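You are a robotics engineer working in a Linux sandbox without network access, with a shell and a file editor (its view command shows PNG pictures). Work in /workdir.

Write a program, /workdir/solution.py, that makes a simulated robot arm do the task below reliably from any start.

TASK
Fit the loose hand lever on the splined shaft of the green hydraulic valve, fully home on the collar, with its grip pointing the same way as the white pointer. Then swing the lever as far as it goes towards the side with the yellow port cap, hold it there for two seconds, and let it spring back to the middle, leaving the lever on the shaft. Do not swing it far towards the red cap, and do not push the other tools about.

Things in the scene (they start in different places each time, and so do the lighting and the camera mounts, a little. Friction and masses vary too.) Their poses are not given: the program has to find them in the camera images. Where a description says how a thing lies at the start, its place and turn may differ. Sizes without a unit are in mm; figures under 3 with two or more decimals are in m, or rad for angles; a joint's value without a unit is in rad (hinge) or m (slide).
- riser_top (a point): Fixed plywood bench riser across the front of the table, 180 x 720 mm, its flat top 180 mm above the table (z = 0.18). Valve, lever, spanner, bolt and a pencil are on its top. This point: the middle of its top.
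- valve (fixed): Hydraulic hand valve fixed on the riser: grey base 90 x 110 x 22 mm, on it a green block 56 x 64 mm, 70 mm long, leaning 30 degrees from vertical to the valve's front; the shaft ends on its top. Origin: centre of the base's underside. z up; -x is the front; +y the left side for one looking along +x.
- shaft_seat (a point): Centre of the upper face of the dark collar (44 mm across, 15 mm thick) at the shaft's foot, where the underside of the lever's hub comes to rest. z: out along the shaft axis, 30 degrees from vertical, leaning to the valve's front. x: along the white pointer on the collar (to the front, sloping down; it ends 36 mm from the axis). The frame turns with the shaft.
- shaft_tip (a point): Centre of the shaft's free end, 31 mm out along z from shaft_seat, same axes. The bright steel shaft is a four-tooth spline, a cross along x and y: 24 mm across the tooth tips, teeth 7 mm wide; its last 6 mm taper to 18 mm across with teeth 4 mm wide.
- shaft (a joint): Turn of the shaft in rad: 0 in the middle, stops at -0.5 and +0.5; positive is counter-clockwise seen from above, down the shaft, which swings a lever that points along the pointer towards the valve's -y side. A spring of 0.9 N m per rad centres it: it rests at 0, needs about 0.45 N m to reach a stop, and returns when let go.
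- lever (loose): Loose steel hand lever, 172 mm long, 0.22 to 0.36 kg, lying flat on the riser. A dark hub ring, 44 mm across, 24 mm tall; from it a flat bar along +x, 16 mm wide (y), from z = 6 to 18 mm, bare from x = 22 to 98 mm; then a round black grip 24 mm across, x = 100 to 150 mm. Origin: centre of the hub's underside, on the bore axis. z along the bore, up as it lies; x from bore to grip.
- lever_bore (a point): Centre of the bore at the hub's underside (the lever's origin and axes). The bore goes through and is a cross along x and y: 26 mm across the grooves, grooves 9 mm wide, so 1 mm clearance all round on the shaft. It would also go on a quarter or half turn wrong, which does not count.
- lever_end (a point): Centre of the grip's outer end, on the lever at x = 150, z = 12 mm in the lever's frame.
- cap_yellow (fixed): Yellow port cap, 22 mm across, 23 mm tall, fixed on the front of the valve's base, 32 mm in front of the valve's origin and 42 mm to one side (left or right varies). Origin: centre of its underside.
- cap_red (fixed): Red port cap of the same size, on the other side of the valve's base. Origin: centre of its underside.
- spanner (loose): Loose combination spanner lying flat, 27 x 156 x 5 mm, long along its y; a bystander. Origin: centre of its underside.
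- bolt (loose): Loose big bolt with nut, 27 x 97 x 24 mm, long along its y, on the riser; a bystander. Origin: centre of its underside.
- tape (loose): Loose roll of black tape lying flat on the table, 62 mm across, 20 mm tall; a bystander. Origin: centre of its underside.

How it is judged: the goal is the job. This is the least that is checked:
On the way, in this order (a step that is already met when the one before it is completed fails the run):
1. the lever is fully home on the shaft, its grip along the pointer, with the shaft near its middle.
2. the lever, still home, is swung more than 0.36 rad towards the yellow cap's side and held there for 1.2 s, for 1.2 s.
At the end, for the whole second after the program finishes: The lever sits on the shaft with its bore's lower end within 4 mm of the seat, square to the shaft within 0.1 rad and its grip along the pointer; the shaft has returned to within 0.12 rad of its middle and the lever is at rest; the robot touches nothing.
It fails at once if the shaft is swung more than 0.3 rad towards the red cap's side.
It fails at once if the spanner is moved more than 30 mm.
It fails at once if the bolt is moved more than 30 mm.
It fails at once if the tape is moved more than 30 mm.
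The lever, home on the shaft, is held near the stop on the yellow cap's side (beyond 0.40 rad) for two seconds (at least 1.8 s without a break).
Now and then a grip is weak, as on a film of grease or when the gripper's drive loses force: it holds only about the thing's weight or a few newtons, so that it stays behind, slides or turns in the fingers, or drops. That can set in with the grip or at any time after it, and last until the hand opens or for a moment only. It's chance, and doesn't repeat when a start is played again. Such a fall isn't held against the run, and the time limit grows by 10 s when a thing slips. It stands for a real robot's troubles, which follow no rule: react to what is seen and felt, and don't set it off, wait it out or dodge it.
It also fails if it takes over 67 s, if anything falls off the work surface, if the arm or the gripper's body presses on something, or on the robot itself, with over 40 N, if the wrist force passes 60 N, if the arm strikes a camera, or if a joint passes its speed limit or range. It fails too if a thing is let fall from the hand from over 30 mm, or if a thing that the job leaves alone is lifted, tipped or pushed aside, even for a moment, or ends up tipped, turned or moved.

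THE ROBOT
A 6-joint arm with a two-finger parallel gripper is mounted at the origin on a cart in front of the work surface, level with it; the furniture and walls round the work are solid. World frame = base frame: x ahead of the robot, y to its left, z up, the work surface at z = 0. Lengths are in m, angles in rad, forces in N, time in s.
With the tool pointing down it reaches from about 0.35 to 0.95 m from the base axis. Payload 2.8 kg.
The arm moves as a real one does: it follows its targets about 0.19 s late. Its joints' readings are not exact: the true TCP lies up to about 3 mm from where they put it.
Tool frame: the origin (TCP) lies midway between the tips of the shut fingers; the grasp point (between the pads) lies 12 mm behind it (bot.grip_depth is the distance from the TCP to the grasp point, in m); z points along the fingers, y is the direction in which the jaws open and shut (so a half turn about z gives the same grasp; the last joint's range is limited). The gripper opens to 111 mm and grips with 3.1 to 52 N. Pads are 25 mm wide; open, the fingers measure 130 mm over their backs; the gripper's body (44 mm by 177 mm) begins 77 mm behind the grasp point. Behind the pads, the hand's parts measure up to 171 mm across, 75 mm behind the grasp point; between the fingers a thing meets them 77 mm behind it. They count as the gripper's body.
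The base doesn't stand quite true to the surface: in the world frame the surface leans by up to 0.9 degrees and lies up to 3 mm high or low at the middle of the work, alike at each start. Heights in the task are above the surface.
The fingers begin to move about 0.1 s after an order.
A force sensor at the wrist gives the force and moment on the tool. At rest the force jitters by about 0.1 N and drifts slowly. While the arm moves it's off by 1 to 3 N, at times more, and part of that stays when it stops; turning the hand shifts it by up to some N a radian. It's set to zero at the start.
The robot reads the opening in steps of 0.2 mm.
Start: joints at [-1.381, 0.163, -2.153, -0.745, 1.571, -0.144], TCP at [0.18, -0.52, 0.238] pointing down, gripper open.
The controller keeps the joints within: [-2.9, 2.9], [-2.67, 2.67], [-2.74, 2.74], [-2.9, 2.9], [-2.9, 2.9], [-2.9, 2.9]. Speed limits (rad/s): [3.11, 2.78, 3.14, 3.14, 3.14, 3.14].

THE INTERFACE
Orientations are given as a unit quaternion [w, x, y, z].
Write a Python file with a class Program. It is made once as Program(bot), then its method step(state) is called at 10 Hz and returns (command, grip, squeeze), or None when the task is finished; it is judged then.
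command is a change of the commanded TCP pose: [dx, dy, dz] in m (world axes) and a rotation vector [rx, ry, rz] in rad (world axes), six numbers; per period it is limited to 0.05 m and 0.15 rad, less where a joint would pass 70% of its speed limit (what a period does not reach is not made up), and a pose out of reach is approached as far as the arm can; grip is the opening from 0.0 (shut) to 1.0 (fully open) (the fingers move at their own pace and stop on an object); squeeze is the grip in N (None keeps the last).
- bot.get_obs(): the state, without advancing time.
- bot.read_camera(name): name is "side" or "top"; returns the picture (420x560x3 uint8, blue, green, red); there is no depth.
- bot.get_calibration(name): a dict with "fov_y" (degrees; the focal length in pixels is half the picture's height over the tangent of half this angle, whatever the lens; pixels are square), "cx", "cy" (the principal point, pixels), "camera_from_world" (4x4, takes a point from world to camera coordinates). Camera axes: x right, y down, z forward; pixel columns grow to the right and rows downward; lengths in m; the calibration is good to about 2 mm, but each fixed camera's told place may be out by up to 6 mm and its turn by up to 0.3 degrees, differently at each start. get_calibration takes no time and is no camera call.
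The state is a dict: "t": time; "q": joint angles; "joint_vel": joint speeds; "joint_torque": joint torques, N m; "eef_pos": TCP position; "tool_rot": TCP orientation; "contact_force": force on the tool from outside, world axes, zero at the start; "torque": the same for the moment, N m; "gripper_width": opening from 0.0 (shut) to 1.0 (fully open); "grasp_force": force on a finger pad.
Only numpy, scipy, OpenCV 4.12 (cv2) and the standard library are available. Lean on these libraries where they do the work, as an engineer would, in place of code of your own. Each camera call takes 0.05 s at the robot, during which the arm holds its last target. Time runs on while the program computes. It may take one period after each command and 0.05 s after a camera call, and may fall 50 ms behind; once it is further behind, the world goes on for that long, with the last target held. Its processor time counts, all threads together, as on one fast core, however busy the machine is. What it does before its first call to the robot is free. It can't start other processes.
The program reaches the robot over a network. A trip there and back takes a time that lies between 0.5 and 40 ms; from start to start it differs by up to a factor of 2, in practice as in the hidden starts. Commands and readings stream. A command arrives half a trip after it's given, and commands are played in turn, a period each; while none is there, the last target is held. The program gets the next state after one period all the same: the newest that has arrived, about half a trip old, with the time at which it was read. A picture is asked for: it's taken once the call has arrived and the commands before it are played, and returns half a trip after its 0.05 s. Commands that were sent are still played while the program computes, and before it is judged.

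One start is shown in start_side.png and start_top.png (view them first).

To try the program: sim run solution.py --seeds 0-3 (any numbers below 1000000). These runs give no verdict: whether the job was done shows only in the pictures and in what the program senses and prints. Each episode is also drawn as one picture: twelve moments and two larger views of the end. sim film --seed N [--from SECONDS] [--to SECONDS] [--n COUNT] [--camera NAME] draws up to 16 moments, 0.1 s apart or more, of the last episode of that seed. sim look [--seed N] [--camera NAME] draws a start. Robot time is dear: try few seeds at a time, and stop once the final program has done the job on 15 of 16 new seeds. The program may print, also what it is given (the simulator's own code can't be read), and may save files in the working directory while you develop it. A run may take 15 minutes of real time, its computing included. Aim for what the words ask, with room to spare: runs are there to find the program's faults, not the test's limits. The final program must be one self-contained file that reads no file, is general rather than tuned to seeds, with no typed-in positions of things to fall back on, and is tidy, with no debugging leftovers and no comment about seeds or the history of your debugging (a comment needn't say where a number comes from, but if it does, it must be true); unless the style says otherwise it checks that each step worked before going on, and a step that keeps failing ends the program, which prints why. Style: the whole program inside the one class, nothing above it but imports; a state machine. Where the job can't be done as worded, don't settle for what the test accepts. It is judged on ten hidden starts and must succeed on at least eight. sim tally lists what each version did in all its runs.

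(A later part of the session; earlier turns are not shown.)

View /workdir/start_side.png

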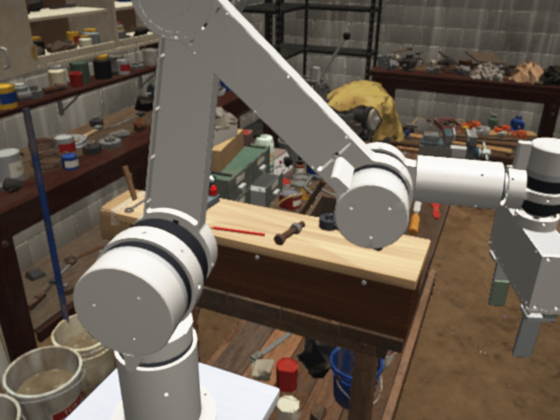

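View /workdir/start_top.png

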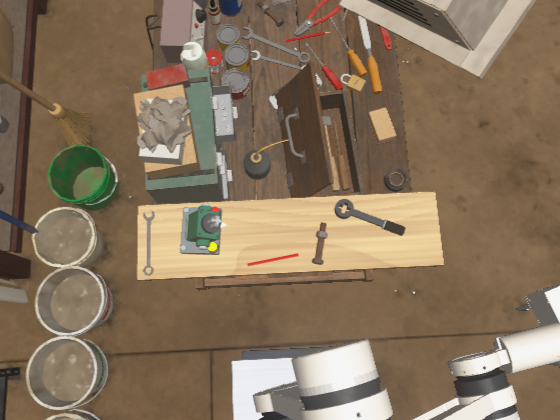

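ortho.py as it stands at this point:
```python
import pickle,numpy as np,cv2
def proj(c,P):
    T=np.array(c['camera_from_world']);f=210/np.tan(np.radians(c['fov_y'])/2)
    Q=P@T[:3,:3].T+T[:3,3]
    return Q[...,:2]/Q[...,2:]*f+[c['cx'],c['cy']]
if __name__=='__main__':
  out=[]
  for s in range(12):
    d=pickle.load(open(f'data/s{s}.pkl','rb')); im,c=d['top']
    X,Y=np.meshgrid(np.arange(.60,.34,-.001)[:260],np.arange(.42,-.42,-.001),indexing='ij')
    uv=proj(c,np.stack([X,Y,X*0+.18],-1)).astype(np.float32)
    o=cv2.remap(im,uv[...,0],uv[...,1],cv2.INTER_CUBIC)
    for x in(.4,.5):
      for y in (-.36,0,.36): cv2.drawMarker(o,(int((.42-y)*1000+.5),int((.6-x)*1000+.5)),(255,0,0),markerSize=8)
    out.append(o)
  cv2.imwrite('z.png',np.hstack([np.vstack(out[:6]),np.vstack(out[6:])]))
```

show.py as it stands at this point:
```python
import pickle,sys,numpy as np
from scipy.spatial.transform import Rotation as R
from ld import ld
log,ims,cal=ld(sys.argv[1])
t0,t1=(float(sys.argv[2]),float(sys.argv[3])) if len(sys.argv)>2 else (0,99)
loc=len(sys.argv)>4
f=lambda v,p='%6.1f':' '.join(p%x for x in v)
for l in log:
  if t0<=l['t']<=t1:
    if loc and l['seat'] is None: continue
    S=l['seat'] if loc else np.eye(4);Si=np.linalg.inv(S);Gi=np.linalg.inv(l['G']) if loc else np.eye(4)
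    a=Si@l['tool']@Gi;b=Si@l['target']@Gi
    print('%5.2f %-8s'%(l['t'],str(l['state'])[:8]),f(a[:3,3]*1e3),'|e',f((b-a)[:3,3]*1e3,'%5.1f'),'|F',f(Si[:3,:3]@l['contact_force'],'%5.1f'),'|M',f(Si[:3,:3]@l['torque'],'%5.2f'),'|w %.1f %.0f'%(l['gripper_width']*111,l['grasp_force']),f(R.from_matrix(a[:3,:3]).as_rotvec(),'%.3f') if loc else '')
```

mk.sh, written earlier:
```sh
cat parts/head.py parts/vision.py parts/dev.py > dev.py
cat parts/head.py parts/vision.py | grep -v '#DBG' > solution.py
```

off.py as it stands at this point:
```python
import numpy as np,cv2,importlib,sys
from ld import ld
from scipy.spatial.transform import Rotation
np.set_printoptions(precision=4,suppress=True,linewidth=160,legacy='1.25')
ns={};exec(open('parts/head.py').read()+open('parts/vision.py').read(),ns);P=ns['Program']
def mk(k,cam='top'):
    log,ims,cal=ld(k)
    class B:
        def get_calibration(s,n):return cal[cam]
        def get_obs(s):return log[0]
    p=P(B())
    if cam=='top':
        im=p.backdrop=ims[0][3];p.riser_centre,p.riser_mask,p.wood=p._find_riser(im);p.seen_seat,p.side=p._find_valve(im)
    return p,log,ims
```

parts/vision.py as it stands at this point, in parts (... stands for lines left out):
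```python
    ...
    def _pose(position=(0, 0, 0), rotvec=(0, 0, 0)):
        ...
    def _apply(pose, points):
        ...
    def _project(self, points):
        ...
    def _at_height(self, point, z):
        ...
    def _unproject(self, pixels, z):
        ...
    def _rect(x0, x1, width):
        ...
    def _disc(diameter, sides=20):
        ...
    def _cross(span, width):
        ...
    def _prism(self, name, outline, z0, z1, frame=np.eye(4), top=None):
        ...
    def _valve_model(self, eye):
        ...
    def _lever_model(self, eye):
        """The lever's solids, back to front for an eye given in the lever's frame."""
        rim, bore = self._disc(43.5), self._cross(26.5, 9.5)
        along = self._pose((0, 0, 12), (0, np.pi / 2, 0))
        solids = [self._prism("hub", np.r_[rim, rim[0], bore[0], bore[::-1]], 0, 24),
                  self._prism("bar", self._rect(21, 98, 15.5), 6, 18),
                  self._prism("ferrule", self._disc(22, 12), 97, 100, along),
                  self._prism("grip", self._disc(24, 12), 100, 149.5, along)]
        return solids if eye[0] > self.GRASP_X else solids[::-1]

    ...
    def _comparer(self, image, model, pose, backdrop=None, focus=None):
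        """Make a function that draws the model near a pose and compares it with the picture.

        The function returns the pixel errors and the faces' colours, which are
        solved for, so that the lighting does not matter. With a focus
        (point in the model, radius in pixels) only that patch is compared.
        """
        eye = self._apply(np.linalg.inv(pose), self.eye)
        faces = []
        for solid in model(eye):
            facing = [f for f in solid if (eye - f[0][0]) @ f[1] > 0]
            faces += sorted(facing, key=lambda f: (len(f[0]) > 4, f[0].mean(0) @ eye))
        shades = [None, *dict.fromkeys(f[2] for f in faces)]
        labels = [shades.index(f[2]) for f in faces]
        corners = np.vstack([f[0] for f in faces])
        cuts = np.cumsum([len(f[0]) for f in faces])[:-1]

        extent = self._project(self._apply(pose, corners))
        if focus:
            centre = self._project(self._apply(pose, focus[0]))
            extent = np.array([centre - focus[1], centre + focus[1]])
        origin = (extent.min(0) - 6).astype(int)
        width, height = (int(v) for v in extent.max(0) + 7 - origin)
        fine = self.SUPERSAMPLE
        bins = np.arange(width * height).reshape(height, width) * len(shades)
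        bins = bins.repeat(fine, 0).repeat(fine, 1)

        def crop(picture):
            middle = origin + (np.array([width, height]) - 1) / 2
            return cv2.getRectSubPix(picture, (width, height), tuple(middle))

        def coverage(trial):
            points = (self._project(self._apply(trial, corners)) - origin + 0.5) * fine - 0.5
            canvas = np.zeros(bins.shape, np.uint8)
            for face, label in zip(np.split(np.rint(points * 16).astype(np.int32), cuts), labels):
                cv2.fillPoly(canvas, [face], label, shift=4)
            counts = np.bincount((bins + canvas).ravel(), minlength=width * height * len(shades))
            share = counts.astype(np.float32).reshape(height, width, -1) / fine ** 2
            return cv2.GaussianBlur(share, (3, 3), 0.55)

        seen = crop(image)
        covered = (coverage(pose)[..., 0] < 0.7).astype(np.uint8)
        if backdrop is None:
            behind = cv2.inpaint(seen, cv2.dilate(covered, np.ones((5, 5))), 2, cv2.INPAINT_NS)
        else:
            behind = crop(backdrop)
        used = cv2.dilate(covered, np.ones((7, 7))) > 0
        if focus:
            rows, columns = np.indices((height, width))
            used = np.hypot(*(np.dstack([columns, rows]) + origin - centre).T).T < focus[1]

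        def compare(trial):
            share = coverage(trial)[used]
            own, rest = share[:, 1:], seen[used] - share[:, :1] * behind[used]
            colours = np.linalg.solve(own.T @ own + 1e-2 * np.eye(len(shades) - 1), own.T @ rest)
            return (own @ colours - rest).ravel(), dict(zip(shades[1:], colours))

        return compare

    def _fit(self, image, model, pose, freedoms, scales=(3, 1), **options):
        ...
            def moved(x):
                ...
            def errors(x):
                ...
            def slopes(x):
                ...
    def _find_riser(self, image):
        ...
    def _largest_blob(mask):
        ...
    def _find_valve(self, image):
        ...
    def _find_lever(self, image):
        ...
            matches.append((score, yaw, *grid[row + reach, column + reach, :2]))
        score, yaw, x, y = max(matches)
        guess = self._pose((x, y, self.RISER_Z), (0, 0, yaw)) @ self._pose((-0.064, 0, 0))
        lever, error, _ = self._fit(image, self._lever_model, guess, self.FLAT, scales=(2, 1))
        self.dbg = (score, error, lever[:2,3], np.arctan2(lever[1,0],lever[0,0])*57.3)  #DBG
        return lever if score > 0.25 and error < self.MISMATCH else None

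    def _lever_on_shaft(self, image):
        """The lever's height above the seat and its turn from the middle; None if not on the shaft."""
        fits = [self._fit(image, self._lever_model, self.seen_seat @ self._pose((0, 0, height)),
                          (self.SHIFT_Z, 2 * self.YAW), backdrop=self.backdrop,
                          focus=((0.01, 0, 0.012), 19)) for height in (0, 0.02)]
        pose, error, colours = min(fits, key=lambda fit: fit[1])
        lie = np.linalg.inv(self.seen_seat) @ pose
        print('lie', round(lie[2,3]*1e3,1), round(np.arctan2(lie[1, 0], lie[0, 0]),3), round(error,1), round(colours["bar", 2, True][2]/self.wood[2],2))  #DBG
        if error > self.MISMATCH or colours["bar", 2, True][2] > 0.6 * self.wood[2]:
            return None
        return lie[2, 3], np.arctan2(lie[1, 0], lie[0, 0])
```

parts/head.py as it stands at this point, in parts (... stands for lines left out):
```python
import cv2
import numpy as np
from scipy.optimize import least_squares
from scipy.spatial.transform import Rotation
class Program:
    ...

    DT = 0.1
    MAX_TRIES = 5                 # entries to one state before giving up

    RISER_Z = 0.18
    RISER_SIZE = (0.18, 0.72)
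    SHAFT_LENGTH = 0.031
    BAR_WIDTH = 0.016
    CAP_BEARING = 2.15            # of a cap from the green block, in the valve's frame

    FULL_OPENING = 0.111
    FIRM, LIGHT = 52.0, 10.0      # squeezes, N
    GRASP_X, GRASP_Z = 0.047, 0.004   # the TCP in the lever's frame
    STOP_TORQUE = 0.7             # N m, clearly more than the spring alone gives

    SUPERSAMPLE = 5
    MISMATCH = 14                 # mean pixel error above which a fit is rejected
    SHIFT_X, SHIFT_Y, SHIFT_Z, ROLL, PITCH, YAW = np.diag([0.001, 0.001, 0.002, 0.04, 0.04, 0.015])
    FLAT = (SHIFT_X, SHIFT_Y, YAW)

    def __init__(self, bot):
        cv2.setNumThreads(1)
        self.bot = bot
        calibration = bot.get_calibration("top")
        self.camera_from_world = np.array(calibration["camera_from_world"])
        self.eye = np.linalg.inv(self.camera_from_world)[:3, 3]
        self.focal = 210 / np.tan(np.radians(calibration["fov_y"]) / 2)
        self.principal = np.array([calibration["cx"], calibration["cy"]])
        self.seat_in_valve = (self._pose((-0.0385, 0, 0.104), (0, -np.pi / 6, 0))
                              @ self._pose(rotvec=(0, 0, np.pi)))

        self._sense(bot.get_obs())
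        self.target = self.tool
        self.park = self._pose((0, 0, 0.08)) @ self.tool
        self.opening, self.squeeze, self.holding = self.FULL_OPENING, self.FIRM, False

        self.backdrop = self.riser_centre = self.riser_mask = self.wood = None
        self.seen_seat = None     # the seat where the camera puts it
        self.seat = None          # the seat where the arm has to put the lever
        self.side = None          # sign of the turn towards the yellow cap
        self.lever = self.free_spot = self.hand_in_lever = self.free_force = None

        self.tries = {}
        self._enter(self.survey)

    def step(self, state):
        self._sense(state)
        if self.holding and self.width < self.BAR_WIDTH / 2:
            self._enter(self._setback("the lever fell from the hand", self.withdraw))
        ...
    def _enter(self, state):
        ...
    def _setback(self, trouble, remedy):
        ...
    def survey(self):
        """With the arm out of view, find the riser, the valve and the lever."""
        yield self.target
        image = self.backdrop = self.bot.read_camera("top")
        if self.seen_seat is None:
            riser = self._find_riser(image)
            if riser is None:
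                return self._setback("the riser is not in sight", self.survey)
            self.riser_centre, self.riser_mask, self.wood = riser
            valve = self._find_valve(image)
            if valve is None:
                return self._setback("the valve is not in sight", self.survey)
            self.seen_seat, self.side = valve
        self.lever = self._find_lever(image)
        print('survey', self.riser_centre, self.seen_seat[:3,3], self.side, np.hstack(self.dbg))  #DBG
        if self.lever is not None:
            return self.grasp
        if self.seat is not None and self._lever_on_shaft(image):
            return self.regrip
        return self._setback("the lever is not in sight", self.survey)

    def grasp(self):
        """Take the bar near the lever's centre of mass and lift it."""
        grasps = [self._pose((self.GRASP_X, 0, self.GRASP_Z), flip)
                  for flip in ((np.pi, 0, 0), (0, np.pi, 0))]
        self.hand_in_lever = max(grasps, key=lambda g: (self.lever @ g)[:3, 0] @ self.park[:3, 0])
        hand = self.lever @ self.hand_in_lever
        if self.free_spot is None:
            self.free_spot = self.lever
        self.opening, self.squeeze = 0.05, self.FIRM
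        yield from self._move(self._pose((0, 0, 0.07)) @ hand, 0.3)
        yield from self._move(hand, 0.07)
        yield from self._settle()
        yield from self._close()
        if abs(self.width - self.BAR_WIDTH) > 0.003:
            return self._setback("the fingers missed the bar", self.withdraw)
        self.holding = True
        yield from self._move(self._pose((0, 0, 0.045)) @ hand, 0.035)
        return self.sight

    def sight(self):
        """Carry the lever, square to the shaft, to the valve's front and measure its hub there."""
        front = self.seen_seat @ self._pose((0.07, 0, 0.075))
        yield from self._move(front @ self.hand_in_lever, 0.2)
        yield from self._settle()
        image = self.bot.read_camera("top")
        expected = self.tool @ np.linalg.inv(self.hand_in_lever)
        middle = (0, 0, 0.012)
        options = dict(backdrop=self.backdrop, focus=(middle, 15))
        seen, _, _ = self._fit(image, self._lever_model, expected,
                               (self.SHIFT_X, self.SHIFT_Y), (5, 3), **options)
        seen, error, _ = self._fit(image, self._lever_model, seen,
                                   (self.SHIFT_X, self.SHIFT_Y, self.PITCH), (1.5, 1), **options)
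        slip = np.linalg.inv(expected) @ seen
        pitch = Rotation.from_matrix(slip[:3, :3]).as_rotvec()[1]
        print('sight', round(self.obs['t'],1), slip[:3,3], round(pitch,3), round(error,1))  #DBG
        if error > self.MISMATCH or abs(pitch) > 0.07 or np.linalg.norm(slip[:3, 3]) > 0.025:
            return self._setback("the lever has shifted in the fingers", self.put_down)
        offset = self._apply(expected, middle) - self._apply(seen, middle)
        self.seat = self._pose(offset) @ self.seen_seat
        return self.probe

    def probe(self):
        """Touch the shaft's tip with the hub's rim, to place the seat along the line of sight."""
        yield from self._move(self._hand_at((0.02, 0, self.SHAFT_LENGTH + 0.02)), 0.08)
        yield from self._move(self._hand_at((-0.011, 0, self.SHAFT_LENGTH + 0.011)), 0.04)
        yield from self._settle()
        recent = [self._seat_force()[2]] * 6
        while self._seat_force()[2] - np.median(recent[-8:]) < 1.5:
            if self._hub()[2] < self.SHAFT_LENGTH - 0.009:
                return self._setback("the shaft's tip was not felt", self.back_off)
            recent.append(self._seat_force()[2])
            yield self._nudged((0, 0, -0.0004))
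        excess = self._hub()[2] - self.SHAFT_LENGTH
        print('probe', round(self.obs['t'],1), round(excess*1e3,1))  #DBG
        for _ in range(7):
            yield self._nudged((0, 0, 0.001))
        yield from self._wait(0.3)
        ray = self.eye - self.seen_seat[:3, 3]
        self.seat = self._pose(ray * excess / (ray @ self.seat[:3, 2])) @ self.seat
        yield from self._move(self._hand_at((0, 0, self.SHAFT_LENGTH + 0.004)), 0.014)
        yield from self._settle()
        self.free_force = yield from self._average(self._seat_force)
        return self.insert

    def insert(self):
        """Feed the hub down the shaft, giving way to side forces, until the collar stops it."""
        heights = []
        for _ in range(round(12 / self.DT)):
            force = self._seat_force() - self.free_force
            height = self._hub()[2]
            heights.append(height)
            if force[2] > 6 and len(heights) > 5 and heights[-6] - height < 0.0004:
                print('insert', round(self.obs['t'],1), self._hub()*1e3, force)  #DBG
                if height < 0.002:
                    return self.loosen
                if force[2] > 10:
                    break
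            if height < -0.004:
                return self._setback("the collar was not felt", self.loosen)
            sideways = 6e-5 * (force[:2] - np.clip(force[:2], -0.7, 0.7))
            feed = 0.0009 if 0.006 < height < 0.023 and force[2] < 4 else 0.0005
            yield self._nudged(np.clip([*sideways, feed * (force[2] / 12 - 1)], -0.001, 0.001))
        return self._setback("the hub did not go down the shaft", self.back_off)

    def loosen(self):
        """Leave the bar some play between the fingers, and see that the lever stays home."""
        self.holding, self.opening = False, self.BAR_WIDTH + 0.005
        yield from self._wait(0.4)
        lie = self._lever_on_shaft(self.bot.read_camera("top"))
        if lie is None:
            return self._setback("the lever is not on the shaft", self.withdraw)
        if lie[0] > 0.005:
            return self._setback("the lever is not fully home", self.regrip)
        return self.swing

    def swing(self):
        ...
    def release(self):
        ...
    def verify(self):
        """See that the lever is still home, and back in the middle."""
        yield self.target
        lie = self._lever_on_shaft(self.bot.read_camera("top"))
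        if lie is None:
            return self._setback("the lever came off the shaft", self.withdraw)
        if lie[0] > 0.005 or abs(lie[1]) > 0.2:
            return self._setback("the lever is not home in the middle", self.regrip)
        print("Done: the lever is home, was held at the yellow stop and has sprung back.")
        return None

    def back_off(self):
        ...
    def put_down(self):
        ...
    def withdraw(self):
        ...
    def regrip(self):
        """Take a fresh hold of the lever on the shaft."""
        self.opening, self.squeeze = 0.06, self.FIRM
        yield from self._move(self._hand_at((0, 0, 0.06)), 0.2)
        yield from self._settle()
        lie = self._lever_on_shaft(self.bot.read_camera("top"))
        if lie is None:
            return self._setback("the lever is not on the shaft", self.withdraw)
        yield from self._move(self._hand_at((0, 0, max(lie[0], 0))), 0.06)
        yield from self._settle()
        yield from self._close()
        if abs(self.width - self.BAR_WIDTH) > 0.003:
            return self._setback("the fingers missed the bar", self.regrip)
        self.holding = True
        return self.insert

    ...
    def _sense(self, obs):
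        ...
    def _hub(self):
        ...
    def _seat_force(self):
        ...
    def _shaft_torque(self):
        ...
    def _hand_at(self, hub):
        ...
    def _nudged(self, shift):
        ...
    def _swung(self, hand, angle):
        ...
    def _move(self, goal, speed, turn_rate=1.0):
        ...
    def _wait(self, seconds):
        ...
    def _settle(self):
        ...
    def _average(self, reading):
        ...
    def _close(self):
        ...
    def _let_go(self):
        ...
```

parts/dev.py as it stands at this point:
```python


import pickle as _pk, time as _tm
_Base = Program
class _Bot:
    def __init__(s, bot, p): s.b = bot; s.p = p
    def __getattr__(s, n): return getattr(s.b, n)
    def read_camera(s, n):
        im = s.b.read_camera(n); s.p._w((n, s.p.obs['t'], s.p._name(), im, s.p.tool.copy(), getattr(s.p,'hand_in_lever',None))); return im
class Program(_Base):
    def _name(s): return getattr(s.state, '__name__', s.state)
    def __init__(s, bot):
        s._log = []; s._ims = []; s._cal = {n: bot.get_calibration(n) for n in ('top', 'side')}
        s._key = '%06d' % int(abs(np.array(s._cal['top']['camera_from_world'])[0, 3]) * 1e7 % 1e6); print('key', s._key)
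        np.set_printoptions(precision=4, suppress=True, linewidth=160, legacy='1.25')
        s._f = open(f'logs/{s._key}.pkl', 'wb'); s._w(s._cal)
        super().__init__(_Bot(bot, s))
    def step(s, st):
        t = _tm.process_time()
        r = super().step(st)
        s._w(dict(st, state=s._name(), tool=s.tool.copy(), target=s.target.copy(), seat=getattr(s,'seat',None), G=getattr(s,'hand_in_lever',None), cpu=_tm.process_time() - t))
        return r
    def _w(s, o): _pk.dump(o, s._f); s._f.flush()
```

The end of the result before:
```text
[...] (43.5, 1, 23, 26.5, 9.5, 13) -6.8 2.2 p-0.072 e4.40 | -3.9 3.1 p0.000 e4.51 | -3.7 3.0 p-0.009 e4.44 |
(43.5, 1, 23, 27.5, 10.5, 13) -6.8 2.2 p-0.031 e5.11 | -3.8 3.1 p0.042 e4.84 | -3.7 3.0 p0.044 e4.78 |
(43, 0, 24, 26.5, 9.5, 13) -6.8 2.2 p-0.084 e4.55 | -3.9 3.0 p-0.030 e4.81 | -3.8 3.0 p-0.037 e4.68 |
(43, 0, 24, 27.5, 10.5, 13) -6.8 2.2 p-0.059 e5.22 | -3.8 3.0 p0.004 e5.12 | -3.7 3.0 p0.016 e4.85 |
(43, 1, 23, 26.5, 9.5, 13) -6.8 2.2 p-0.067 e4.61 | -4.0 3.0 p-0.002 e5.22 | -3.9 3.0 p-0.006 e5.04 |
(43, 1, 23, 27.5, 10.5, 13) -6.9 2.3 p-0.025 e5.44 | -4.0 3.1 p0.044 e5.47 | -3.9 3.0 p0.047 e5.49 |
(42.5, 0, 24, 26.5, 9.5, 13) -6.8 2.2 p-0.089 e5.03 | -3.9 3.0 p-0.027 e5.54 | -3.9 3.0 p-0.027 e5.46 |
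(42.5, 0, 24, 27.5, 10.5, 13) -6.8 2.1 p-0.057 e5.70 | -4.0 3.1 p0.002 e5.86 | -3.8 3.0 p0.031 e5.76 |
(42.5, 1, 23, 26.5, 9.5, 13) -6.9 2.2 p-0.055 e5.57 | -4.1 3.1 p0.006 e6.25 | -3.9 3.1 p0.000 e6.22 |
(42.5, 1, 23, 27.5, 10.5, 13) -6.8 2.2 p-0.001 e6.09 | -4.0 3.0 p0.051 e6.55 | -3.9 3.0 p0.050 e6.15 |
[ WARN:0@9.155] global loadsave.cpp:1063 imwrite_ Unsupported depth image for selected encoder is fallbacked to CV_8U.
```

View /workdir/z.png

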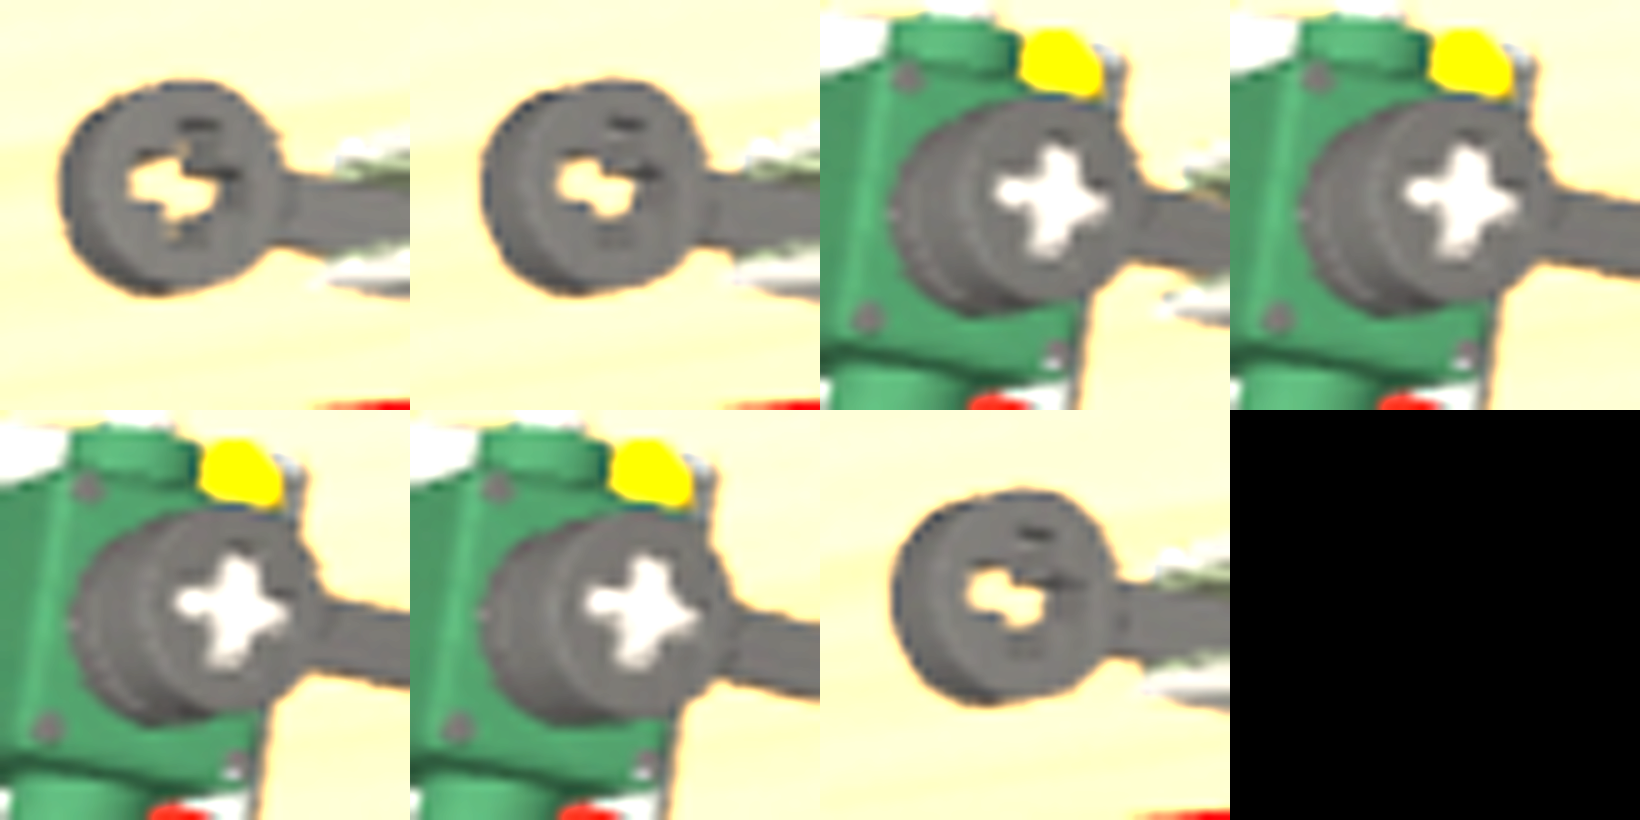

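```bash
cd /workdir; cat > ed.py <<'E'
def edit(path,*pairs):
    s=open(path).read()
    for a,b in pairs:
        assert s.count(a)==1,(s.count(a),a)
        s=s.replace(a,b)
    open(path,'w').write(s)
E
python3 - <<'E'
from ed import edit
edit('parts/vision.py',
("bore[::-1]], 0, 24)","bore[::-1]], 1, 23)"),
('''        """The lever's solids, back to front for an eye given in the lever's frame."""''','''        """The lever's solids, back to front for an eye given in the lever's frame.

        Both models are drawn a little undersize where the real edges are rounded.
        """'''),
("(point in the model, radius in pixels) only that patch is compared.","(world point, inner and outer radius in pixels) only that ring is compared."),
("""            centre = self._project(self._apply(pose, focus[0]))
            extent = np.array([centre - focus[1], centre + focus[1]])""","""            centre, inner, outer = self._project(focus[0]), *focus[1:]
            extent = np.array([centre - outer, centre + outer])"""),
("""            used = np.hypot(*(np.dstack([columns, rows]) + origin - centre).T).T < focus[1]""","""            radius = np.linalg.norm(np.dstack([columns, rows]) + origin - centre, axis=2)
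            used = (radius >= inner) & (radius < outer)"""),
("""        fits = [self._fit(image, self._lever_model, self.seen_seat @ self._pose((0, 0, height)),
                          (self.SHIFT_Z, 2 * self.YAW), backdrop=self.backdrop,
                          focus=((0.01, 0, 0.012), 19)) for height in (0, 0.02)]""","""        round_tip = (self._apply(self.seen_seat, (0, 0, 0.028)), 7, 16)
        fits = [self._fit(image, self._lever_model, self.seen_seat @ self._pose((0, 0, height)),
                          (self.SHIFT_Z, 2 * self.YAW), backdrop=self.backdrop, focus=round_tip)
                for height in (0, 0.02)]"""),
("    def _lever_on_shaft(self, image):\n        \"\"\"The lever's height above the seat and its turn from the middle; None if not on the shaft.",
'''    def _clear_grasp(self, image):
        """The place on the bar, as near its centre of mass as may be, with bare wood on both sides."""
        along, across = np.mgrid[-0.018:0.018:0.002, 0.018:0.042:0.002].reshape(2, -1)
        footprints = np.c_[np.r_[along, along], np.r_[across, -across], np.zeros(2 * len(along))]

        def cost(x):
            pixels = self._project(self._apply(self.lever, footprints + (x, 0, 0.01)))
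            columns, rows = np.rint(pixels).astype(int).T
            taken = (image[rows, columns] < 0.75 * self.wood).any(1)
            return np.mean(taken & (self.riser_mask[rows, columns] > 0)) + x

        return min(self.GRASP_X + np.arange(0, 0.04, 0.005), key=cost)

    def _lever_on_shaft(self, image):
        """The lever's height above the seat and turn from the middle; None if it is not there.'''))
edit('parts/head.py',
("0.047, 0.004   # the TCP in the lever's frame","0.043, 0.0035  # the TCP in the lever's frame"),
("STOP_TORQUE = 0.7 ","STOP_TORQUE = 0.9 "),
("""        image = self.backdrop = self.bot.read_camera("top")
        if self.seen_seat is None:
""","""        image = self.bot.read_camera("top")
        if self.seen_seat is None:
            self.backdrop = image
"""),
("""        self.lever = self._find_lever(image)
""","""        if self.seat is not None and self._lever_on_shaft(image):
            return self.regrip
        self.lever = self._find_lever(image)
"""),
("""        if self.lever is not None:
            return self.grasp
        if self.seat is not None and self._lever_on_shaft(image):
            return self.regrip
        return self._setback("the lever is not in sight", self.survey)
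""","""        if self.lever is None:
            return self._setback("the lever is not in sight", self.survey)
        if self.free_spot is None:
            self.free_spot = self.lever
        place = (self._clear_grasp(image), 0, self.GRASP_Z)
        print('place', place)  #DBG
        grasps = [self._pose(place, flip) for flip in ((np.pi, 0, 0), (0, np.pi, 0))]
        self.hand_in_lever = max(grasps, key=lambda g: (self.lever @ g)[:3, 0] @ self.park[:3, 0])
        return self.grasp
"""),
('''        """Take the bar near the lever's centre of mass and lift it."""
        grasps = [self._pose((self.GRASP_X, 0, self.GRASP_Z), flip)
                  for flip in ((np.pi, 0, 0), (0, np.pi, 0))]
        self.hand_in_lever = max(grasps, key=lambda g: (self.lever @ g)[:3, 0] @ self.park[:3, 0])
        hand = self.lever @ self.hand_in_lever
        if self.free_spot is None:
            self.free_spot = self.lever
''','''        """Take the lever by its bar and lift it."""
        hand = self.lever @ self.hand_in_lever
'''),
("""        self.holding = True
        yield from self._move(self._pose((0, 0, 0.045)) @ hand, 0.035)
""","""        self.holding, self.regripped = True, False
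        yield from self._move(self._pose((0, 0, 0.045)) @ hand, 0.035)
        if self.obs["grasp_force"] < self.FIRM / 2:
            return self._setback("the grip is weak", self.put_down)
"""),
("""        options = dict(backdrop=self.backdrop, focus=(middle, 15))
        seen, _, _ = self._fit(image, self._lever_model, expected,
                               (self.SHIFT_X, self.SHIFT_Y), (5, 3), **options)
        seen, error, _ = self._fit(image, self._lever_model, seen,
                                   (self.SHIFT_X, self.SHIFT_Y, self.PITCH), (1.5, 1), **options)
""","""        shifts = (self.SHIFT_X, self.SHIFT_Y)
        seen, _, _ = self._fit(image, self._lever_model, expected, shifts, (6, 3),
                               backdrop=self.backdrop, focus=(self._apply(expected, middle), 0, 20))
        seen, error, _ = self._fit(image, self._lever_model, seen,
                                   (*shifts, self.PITCH - self.SHIFT_X / 2), (2, 1.5, 1),
                                   backdrop=self.backdrop, focus=(self._apply(seen, middle), 0, 14))
"""),
("abs(pitch) > 0.07","abs(pitch) > 0.06"),
("""        offset = self._apply(expected""","""        if self.obs["grasp_force"] < self.FIRM / 2:
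            return self._setback("the grip is weak", self.put_down)
        offset = self._apply(expected"""),
("self.SHAFT_LENGTH + 0.011","self.SHAFT_LENGTH + 0.012"),
("self.SHAFT_LENGTH + 0.004","self.SHAFT_LENGTH + 0.005"),
("""                if height < 0.002:
                    return self.loosen
                if force[2] > 10:
                    break
            if height < -0.004:
                return self._setback("the collar was not felt", self.loosen)
""","""                if abs(height) < 0.002 or (self.regripped and height < self.ENGAGED):
                    return self.loosen
                break
            if height < -0.005:
                return self._setback("the collar was not felt", self.regrip)
"""),
("if force[2] > 6 and len","if force[2] > 9 and len"),
("""        return self._setback("the hub did not go down the shaft", self.back_off)
""","""        if heights[-1] < self.ENGAGED:
            return self._setback("the hub did not stop at the collar's depth", self.regrip)
        return self._setback("the hub did not go on the shaft", self.back_off)
"""),
("    BAR_WIDTH = 0.016\n","    ENGAGED = 0.02                # below this height the lever stays on the shaft by itself\n    LOOKS_HOME = 0.007            # the camera sees the height along the shaft only roughly\n    BAR_WIDTH = 0.016\n"),
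("if lie[0] > 0.005:","if lie[0] > self.LOOKS_HOME:"),
("if lie[0] > 0.005 or","if lie[0] > self.LOOKS_HOME or"),
("""        self.opening, self.squeeze = 0.06, self.FIRM
""","""        self.holding, self.opening, self.squeeze = False, 0.06, self.FIRM
        yield from self._wait(0.3)
"""),
("max(lie[0], 0))), 0.06)","max(lie[0] - 0.005, -0.002))), 0.06)"),
("""        self.holding = True
        return self.insert""","""        self.holding, self.regripped = True, True
        return self.insert"""),
("        self.tries = {}\n","        self.regripped = False\n\n        self.tries, self.trouble = {}, None\n"),
("self.free_force = None\n\n","self.free_force = None\n"),
)
edit('parts/dev.py',("        r = super().step(st)\n","        r = super().step(st)\n        if r is None: s.bot.read_camera('side'); print('end', round(st['t'],1))\n"))
E
cat > o2.py <<'E'
from off import *
p,log,ims=mk('A')
for n,t,st,im,T,G in ims: print(st,round(t),end=' ');print('   ->',p._lever_on_shaft(im) is not None)
E
python3 o2.py; sh mk.sh; sim run dev.py --seeds 1-4
```

```text
survey 0 lie -17.2 -0.056 3.7 0.98
   -> False
sight 7 lie -22.4 0.149 4.2 0.95
   -> False
survey 13 lie -23.1 0.236 3.3 0.96
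   -> False
survey 20 lie -23.2 0.165 3.3 0.96
   -> False
sight 27 lie -16.1 -0.065 4.6 0.97
   -> False
loosen 40 lie 4.1 0.034 4.8 0.36
   -> True
verify 52 lie 4.0 0.013 3.1 0.34
   -> True
regrip 53 lie 3.9 0.015 3.2 0.34
   -> True
survey 60 lie 2.8 -0.045 2.2 0.36
   -> True
regrip 64 lie 3.4 -0.048 3.1 0.35
   -> True
survey 76 lie -17.5 -0.036 3.9 0.98
   -> False
sight 83 lie -17.5 -0.03 4.8 0.97
   -> False
seed 1: ran (69.53 s, 0.57 s of it while the program computed)
  peaks (forces smoothed over 0.04 s; joint_speed as a share of its limit): {'wrist_N': 21.39, 'joint_speed': 0.34}
  printed:
    key 067637
    survey [0.4313 0.0072] [0.4443 0.149  0.284 ] 1.0 [  0.5219   4.8042   0.4224  -0.0959 -64.6659]
    place (0.043, 0, 0.0035)
    sight 7.0 [-0.0048 -0.0042  0.    ] 0.069 7.1
    7.0 s, sight: the lever has shifted in the fingers.
    survey [0.4313 0.0072] [0.4443 0.149  0.284 ] 1.0 [  0.5219   4.9594   0.426   -0.0968 -64.4511]
    place (0.043, 0, 0.0035)
    sight 19.3 [-0.0017 -0.0034 -0.    ] 0.009 7.1
    probe 23.7 4.9
    insert 32.9 [ 0.0666  1.1289 -0.1888] [-0.3144 -4.2625 15.305 ]
    lie 6.0 -0.019 16.2 0.38
    33.3 s, loosen: the lever is not on the shaft.
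    lie 4.3 -0.02 3.0 0.41
    lie 4.3 -0.009 5.6 0.4
    insert 43.4 [-0.0065  0.7714 -0.0118] [ 0.1095 -3.9091 13.3175]
    lie 5.8 0.248 16.0 0.33
    43.8 s, loosen: the lever is not on the shaft.
    lie 4.3 -0.021 2.8 0.42
    lie 4.0 -0.014 5.7 0.39
    insert 54.0 [-0.0448  0.7845 -0.4551] [ 1.5688 -3.8637 14.2132]
    lie 6.3 0.265 16.1 0.34
    54.4 s, loosen: the lever is not on the shaft.
    lie 3.7 -0.012 2.8 0.42
    lie 4.4 -0.016 5.7 0.39
    insert 64.5 [-0.0525  0.8024 -0.0378] [ 1.7325 -4.1702 14.6763]
    lie 6.3 0.23 16.3 0.33
    64.9 s, loosen: the lever is not on the shaft.
    Giving up after 5 tries of 'survey': the lever is not on the shaft.
    end 68.1
seed 2: ran (36.25 s, 0.47 s of it while the program computed)
  peaks (forces smoothed over 0.04 s; joint_speed as a share of its limit): {'wrist_N': 23.02, 'joint_speed': 0.46}
  printed:
    key 892879
    survey [0.4408 0.0011] [0.4355 0.1785 0.284 ] 1.0 [ 0.5228  5.5359  0.4869 -0.1802 89.0951]
    place (0.043, 0, 0.0035)
    sight 9.3 [-0.0082  0.0047  0.    ] -0.018 3.9
    probe 13.8 4.4
    insert 22.7 [-0.3382  1.3508 -0.3935] [ 2.4567 -1.8021 14.8009]
    lie 4.2 0.001 5.6 0.31
    swing 30.6 0.697 0.96
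    lie 4.6 0.007 3.3 0.3
    Done: the lever is home, was held at the yellow stop and has sprung back.
    end 34.8
seed 3: ran (35.52 s, 0.49 s of it while the program computed)
  peaks (forces smoothed over 0.04 s; joint_speed as a share of its limit): {'wrist_N': 20.9, 'joint_speed': 0.26}
  printed:
    key 702235
    survey [ 0.4361 -0.0054] [0.4602 0.1684 0.284 ] 1.0 [  0.4521   5.4893   0.4177  -0.1657 -67.7809]
    place (0.043, 0, 0.0035)
    sight 7.2 [-0.0035  0.001  -0.    ] -0.004 5.2
    probe 12.5 0.4
    insert 21.6 [-0.1111  1.4018 -0.4012] [ 0.9482 -1.4093 13.7048]
    lie 3.2 0.039 7.7 0.36
    swing 29.9 0.725 0.95
    lie 3.8 -0.002 5.3 0.35
    Done: the lever is home, was held at the yellow stop and has sprung back.
    end 34.0
seed 4: ran (36.78 s, 0.46 s of it while the program computed)
  peaks (forces smoothed over 0.04 s; joint_speed as a share of its limit): {'wrist_N': 23.12, 'joint_speed': 0.42}
  printed:
    key 038543
    survey [0.4304 0.0037] [0.4301 0.1604 0.284 ] 1.0 [ 0.4868  4.2544  0.4267 -0.2672 91.2061]
    place (0.043, 0, 0.0035)
    sight 8.6 [-0.0125 -0.0064  0.    ] -0.011 3.9
    probe 13.2 4.2
    insert 22.4 [-0.2513  0.828  -0.6635] [ 1.1228 -3.315  17.6308]
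    lie 3.4 0.009 4.7 0.36
    swing 31.1 0.752 0.94
    lie 3.7 0.015 3.7 0.35
    Done: the lever is home, was held at the yellow stop and has sprung back.
    end 35.3
seed 1 drawn, picture: /workdir/pics/film_20_1.png
seed 2 drawn, picture: /workdir/pics/film_20_2.png
seed 3 drawn, picture: /workdir/pics/film_20_3.png
seed 4 drawn, picture: /workdir/pics/film_20_4.png
4 run
```

```bash
cd /workdir; cp logs/067637.pkl logs/B.pkl; cat > o3.py <<'E'
from off import *
from ortho import proj
o=[]
def crop(im,c,n): return cv2.resize(cv2.getRectSubPix(im,(n,n),tuple(np.round(c))),(550,550),interpolation=cv2.INTER_CUBIC)
p,log,ims=mk('B')
for n,t,st,im,T,G in [i for i in ims if i[2] in('sight','loosen')][:3]: o.append(crop(im,p._project((T@np.linalg.inv(G))[:3,3]),71))
for k in('892879','702235','038543'):
    log,ims,cal=ld(k);o.append(crop(ims[-1][3],proj(cal['side'],(log[-1]['seat']@[.05,0,0,1])[:3]),101))
cv2.imwrite('z.png',np.vstack([np.hstack(o[:3]),np.hstack(o[3:])]))
E
python3 o3.py; python3 show.py B 3.5 7.1; python3 show.py 038543 22.4 33 l | awk 'NR%3==0'
```

View /workdir/z.png

```text
 3.58 grasp     441.3 -135.4  185.0 |e  -0.6   0.6  -1.5 |F   0.0   0.3  -0.4 |M  0.01 -0.00  0.00 |w 50.0 0 
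 3.68 grasp     441.3 -135.3  184.9 |e  -0.5   0.5  -1.4 |F   0.3   0.4  -0.1 |M  0.02 -0.00 -0.00 |w 50.0 0 
 3.78 grasp     441.2 -135.2  184.8 |e  -0.4   0.4  -1.3 |F   0.2   0.5  -0.1 |M -0.00 -0.00  0.01 |w 50.0 0 
 3.88 grasp     441.1 -135.2  184.8 |e  -0.4   0.4  -1.3 |F   0.4   0.4  -0.1 |M  0.01  0.00  0.01 |w 45.8 0 
 3.98 grasp     441.1 -135.1  184.6 |e  -0.3   0.3  -1.1 |F   0.0   0.7  -0.1 |M -0.01  0.01 -0.01 |w 34.7 0 
 4.08 grasp     440.9 -135.1  184.1 |e  -0.1   0.3  -0.6 |F   0.1   0.5  -0.1 |M  0.01 -0.00  0.00 |w 22.6 0 
 4.18 grasp     440.8 -135.3  184.0 |e   0.0   0.5  -0.5 |F   0.1   0.7   1.4 |M  0.07  0.05  0.00 |w 15.7 52 
 4.28 grasp     440.8 -135.3  184.0 |e  -0.0   0.5   0.1 |F  -0.1   0.8   1.3 |M  0.07  0.05 -0.00 |w 15.7 52 
 4.38 grasp     440.8 -135.3  184.0 |e  -0.0   0.5   2.2 |F   0.1   0.8   1.4 |M  0.07  0.05  0.00 |w 15.7 52 
 4.48 grasp     440.8 -135.3  184.0 |e  -0.0   0.5   6.5 |F  -0.1   0.8   1.5 |M  0.06  0.05  0.00 |w 15.7 52 
 4.58 grasp     440.8 -135.3  183.9 |e   0.0   0.5  11.0 |F  -0.0   0.9   1.6 |M  0.07  0.04  0.00 |w 15.7 52 
 4.68 grasp     439.8 -134.8  183.9 |e   1.0   0.0  15.4 |F   2.3  -1.1   4.8 |M -0.26 -0.42  0.01 |w 15.7 52 
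 4.78 grasp     437.2 -133.5  185.4 |e   3.5  -1.3  18.4 |F  -0.2   0.2  -4.3 |M  0.08  0.05 -0.00 |w 15.7 52 
 4.88 grasp     438.5 -134.1  191.9 |e   2.3  -0.7  16.3 |F   0.3  -0.3  -3.1 |M  0.00 -0.01  0.00 |w 15.7 52 
 4.98 grasp     439.8 -134.8  198.5 |e   0.9   0.0  14.2 |F  -0.5  -0.9  -2.2 |M  0.00 -0.01  0.01 |w 15.7 52 
 5.08 grasp     440.3 -135.1  203.5 |e   0.5   0.3  13.6 |F  -0.5   0.8  -3.3 |M  0.02  0.01  0.01 |w 15.7 52 
 5.18 grasp     440.5 -135.1  208.1 |e   0.3   0.3  13.5 |F   0.2   0.3  -2.5 |M  0.01  0.02  0.02 |w 15.7 52 
 5.28 grasp     440.6 -135.2  212.6 |e   0.2   0.4  13.3 |F  -0.3  -0.1  -3.9 |M  0.01  0.01  0.01 |w 15.7 52 
 5.38 grasp     440.7 -135.2  217.1 |e   0.1   0.4  10.9 |F  -0.3  -0.3  -3.9 |M  0.02  0.01 -0.01 |w 15.7 52 
 5.48 grasp     440.8 -135.3  221.6 |e   0.0   0.5   6.9 |F  -0.0   0.4  -3.0 |M  0.00  0.02 -0.01 |w 15.9 30 
 5.58 sight     440.9 -135.4  225.7 |e   0.7   5.5   5.0 |F   0.5   0.3  -2.9 |M -0.02  0.00 -0.02 |w 15.5 52 
 5.68 sight     441.0 -135.4  228.2 |e   3.6  23.3  10.6 |F   0.0   0.3  -3.4 |M  0.01 -0.00  0.01 |w 15.5 52 
 5.78 sight     440.7 -134.0  228.8 |e   7.2  42.5  19.2 |F   0.1  -0.3  -3.8 |M -0.07  0.02 -0.00 |w 15.5 52 
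 5.88 sight     441.4 -126.7  230.6 |e   9.9  55.8  26.7 |F  -0.6  -0.4  -4.4 |M -0.12  0.03  0.01 |w 15.5 52 
 5.98 sight     444.4 -112.5  237.2 |e  10.4  62.2  29.5 |F  -2.6  -1.8  -4.3 |M -0.14 -0.04  0.01 |w 15.5 52 
 6.08 sight     448.2  -94.4  246.7 |e   9.9  64.6  29.3 |F   2.0  -1.2  -2.5 |M -0.19 -0.07  0.00 |w 15.5 52 
 6.18 sight     451.8  -74.6  256.3 |e   9.7  65.4  28.9 |F   0.3   0.5  -2.6 |M -0.26 -0.08 -0.00 |w 15.5 52 
 6.28 sight     455.1  -54.2  265.5 |e   9.4  62.8  27.7 |F   0.6  -0.2  -3.2 |M -0.33 -0.10 -0.01 |w 15.5 52 
 6.38 sight     458.3  -33.6  274.7 |e   7.0  47.1  20.8 |F  -1.0   0.7  -4.0 |M -0.45 -0.09 -0.00 |w 15.5 52 
 6.48 sight     461.4  -14.0  283.5 |e   3.9  27.5  12.0 |F   0.0  -0.1  -4.6 |M -0.46 -0.13  0.00 |w 15.5 52 
 6.58 sight     463.6    0.5  290.4 |e   1.6  13.0   5.1 |F  -0.7   0.7  -2.3 |M -0.49 -0.13 -0.01 |w 15.5 52 
 6.68 sight     464.6    7.9  293.9 |e   0.6   5.5   1.6 |F  -0.9  -0.7  -3.3 |M -0.57 -0.12 -0.01 |w 15.5 52 
 6.78 sight     464.9   10.9  295.1 |e   0.3   2.6   0.4 |F  -0.6   0.3  -3.7 |M -0.62 -0.10 -0.01 |w 15.5 52 
 6.88 sight     465.1   12.1  295.5 |e   0.2   1.4  -0.0 |F   0.3   0.3  -3.6 |M -0.62 -0.10  0.02 |w 15.5 52 
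 6.98 put_down  465.2   12.6  295.8 |e  -1.5  -8.6  -2.3 |F   0.2   0.0  -3.6 |M -0.63 -0.10 -0.02 |w 15.5 52 
22.61 loosen      0.1    0.2   -1.3 |e   0.3  -1.4  -0.6 |F  -0.1   0.9  -1.0 |M -0.00 -0.35  0.02 |w 19.0 0 0.002 0.002 0.001
22.99 swing       0.4   -0.8   -1.9 |e  -0.1  -0.4  -0.0 |F  -0.5   0.6  -0.0 |M  0.03 -0.33  0.02 |w 21.0 0 -0.001 0.002 -0.001
23.29 swing       0.1   -1.2   -1.2 |e   0.3  -0.1  -0.7 |F  -0.7   0.5   0.2 |M  0.02 -0.33  0.01 |w 21.0 0 0.000 0.002 -0.000
23.59 swing       0.1   -1.8   -1.3 |e   0.3   0.5  -0.7 |F  -0.3   0.6  -0.0 |M  0.02 -0.32  0.01 |w 21.0 0 0.000 0.002 0.013
23.89 swing       0.2   -3.2   -1.3 |e   0.3   2.0  -0.6 |F  -0.5   0.5   0.4 |M -0.00 -0.31  0.00 |w 21.0 0 -0.000 0.002 0.047
24.19 swing       0.9   -2.6   -2.4 |e  -0.3   1.5   0.4 |F  -1.4   0.5   0.3 |M -0.16 -0.22  0.01 |w 21.0 0 -0.004 0.002 0.115
24.49 swing       1.1   -1.8   -1.8 |e  -0.4   0.7  -0.1 |F   0.2  -1.2  -0.6 |M -0.39 -0.43 -0.01 |w 21.0 1 -0.003 0.002 0.203
24.79 swing       1.3   -0.7   -1.0 |e  -0.5  -0.3  -1.0 |F  -2.1  -2.3   1.2 |M -0.61 -0.10 -0.04 |w 21.0 1 0.000 0.002 0.293
25.09 swing       1.7   -0.4   -0.7 |e  -0.8  -0.6  -1.2 |F  -0.1  -3.2   2.3 |M -0.82 -0.28 -0.05 |w 21.0 2 0.001 0.001 0.383
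25.39 swing       1.7   -0.6   -1.1 |e  -0.8  -0.4  -0.8 |F   2.5  -4.1   3.6 |M -0.84 -0.97 -0.03 |w 21.0 2 -0.000 -0.000 0.457
25.69 swing       1.8   -0.6   -1.1 |e  -0.9  -0.4  -0.8 |F   2.8  -3.7   4.0 |M -0.87 -1.00 -0.03 |w 21.0 3 -0.000 -0.000 0.491
25.99 swing       1.9   -0.6   -1.1 |e  -0.9  -0.3  -0.8 |F   2.6  -4.7   4.4 |M -0.91 -1.02 -0.03 |w 21.0 3 -0.000 -0.000 0.516
26.29 swing       2.0   -0.6   -1.1 |e  -1.0  -0.3  -0.8 |F   3.2  -4.5   3.8 |M -0.97 -1.06 -0.03 |w 21.0 3 -0.001 -0.001 0.540
26.59 swing       2.0   -0.6   -1.2 |e  -1.0  -0.3  -0.8 |F   3.2  -4.5   4.4 |M -1.01 -1.10 -0.05 |w 21.0 3 -0.001 -0.001 0.564
26.89 swing       2.0   -0.6   -1.1 |e  -1.0  -0.3  -0.8 |F   2.8  -5.7   4.5 |M -1.06 -1.14 -0.05 |w 21.0 3 -0.001 -0.001 0.588
27.19 swing       2.1   -0.6   -1.2 |e  -1.1  -0.2  -0.7 |F   2.8  -5.3   4.5 |M -1.08 -1.18 -0.06 |w 21.0 3 -0.001 -0.001 0.612
27.49 swing       2.2   -0.5   -1.2 |e  -1.2  -0.2  -0.7 |F   3.9  -5.1   4.9 |M -1.10 -1.25 -0.07 |w 21.0 3 -0.001 -0.001 0.636
27.79 swing       2.3   -0.5   -1.2 |e  -1.2  -0.2  -0.7 |F   4.2  -5.2   4.9 |M -1.16 -1.30 -0.08 |w 21.0 4 -0.001 -0.001 0.660
28.09 swing       2.4   -0.5   -1.2 |e  -1.3  -0.2  -0.7 |F   4.2  -5.9   5.0 |M -1.18 -1.34 -0.07 |w 21.0 4 -0.001 -0.001 0.683
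28.39 swing       2.5   -0.5   -1.3 |e  -1.4  -0.2  -0.7 |F   4.9  -5.5   5.9 |M -1.20 -1.43 -0.08 |w 21.0 4 -0.002 -0.001 0.707
28.69 swing       2.6   -0.6   -1.3 |e  -1.5  -0.1  -0.6 |F   5.6  -7.8   7.7 |M -1.58 -1.57 -0.11 |w 21.0 5 -0.002 -0.002 0.731
28.99 swing       3.0   -0.8   -1.6 |e  -1.8   0.2  -0.3 |F   6.2 -13.6  10.6 |M -2.70 -1.84 -0.19 |w 21.2 7 -0.003 -0.002 0.754
29.29 swing       3.1   -1.0   -1.7 |e  -2.0   0.3  -0.2 |F   7.1 -16.6  13.2 |M -3.40 -2.01 -0.24 |w 21.2 9 -0.004 -0.002 0.768
29.59 swing       3.1   -1.0   -1.7 |e  -2.0   0.3  -0.2 |F   7.3 -16.7  13.3 |M -3.42 -2.03 -0.24 |w 21.2 9 -0.004 -0.002 0.768
29.89 swing       3.0   -0.8   -1.7 |e  -1.9   0.1  -0.2 |F   7.9 -15.5  13.3 |M -3.17 -2.13 -0.22 |w 21.2 9 -0.003 -0.002 0.763
30.19 swing       2.9   -0.7   -1.7 |e  -1.7   0.0  -0.2 |F   8.2 -14.6  13.1 |M -3.01 -2.23 -0.21 |w 21.2 9 -0.004 -0.002 0.758
30.49 swing       2.8   -0.6   -1.7 |e  -1.7  -0.1  -0.2 |F   7.4 -14.1  12.3 |M -2.94 -2.11 -0.22 |w 21.2 8 -0.004 -0.003 0.754
30.79 swing       2.8   -0.6   -1.7 |e  -1.7  -0.1  -0.2 |F   7.7 -14.2  12.4 |M -2.91 -2.15 -0.19 |w 21.2 8 -0.004 -0.003 0.754
31.09 release     2.8   -0.6   -1.7 |e  -1.7  -0.1  -0.2 |F   7.6 -14.2  12.4 |M -2.93 -2.11 -0.20 |w 21.2 8 -0.004 -0.003 0.754
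31.39 release     2.5   -0.5   -1.7 |e  -1.4  -0.1  -0.2 |F  -0.4  -7.0   4.1 |M -1.44 -0.40 -0.11 |w 25.4 3 -0.003 -0.002 0.754
31.69 release     2.5   -0.5   -1.7 |e  -1.4  -0.1  -0.2 |F  -1.6  -3.8   1.0 |M -0.79 -0.09 -0.10 |w 49.1 2 -0.003 -0.002 0.754
31.99 release     1.7   -0.2   -1.3 |e  -0.6  -0.5  -0.6 |F  -0.8  -1.0   0.1 |M -0.27 -0.17 -0.07 |w 73.6 1 -0.001 0.000 0.753
32.29 release     1.6   -0.2   -1.3 |e  -0.5  -0.5  -0.6 |F  -0.3  -0.3  -0.3 |M -0.04 -0.28 -0.00 |w 98.2 0 -0.001 0.001 0.752
32.59 release     1.4   -0.1   -1.2 |e  -0.8  -0.7  -0.4 |F  -0.4  -0.2  -0.4 |M -0.05 -0.29 -0.02 |w 111.0 0 -0.001 0.001 0.752
32.89 release    -0.8    1.0   -0.3 |e  -0.8  -2.3   0.8 |F   0.2   0.0  -0.5 |M  0.02 -0.35  0.01 |w 111.0 0 0.000 -0.005 0.703
```

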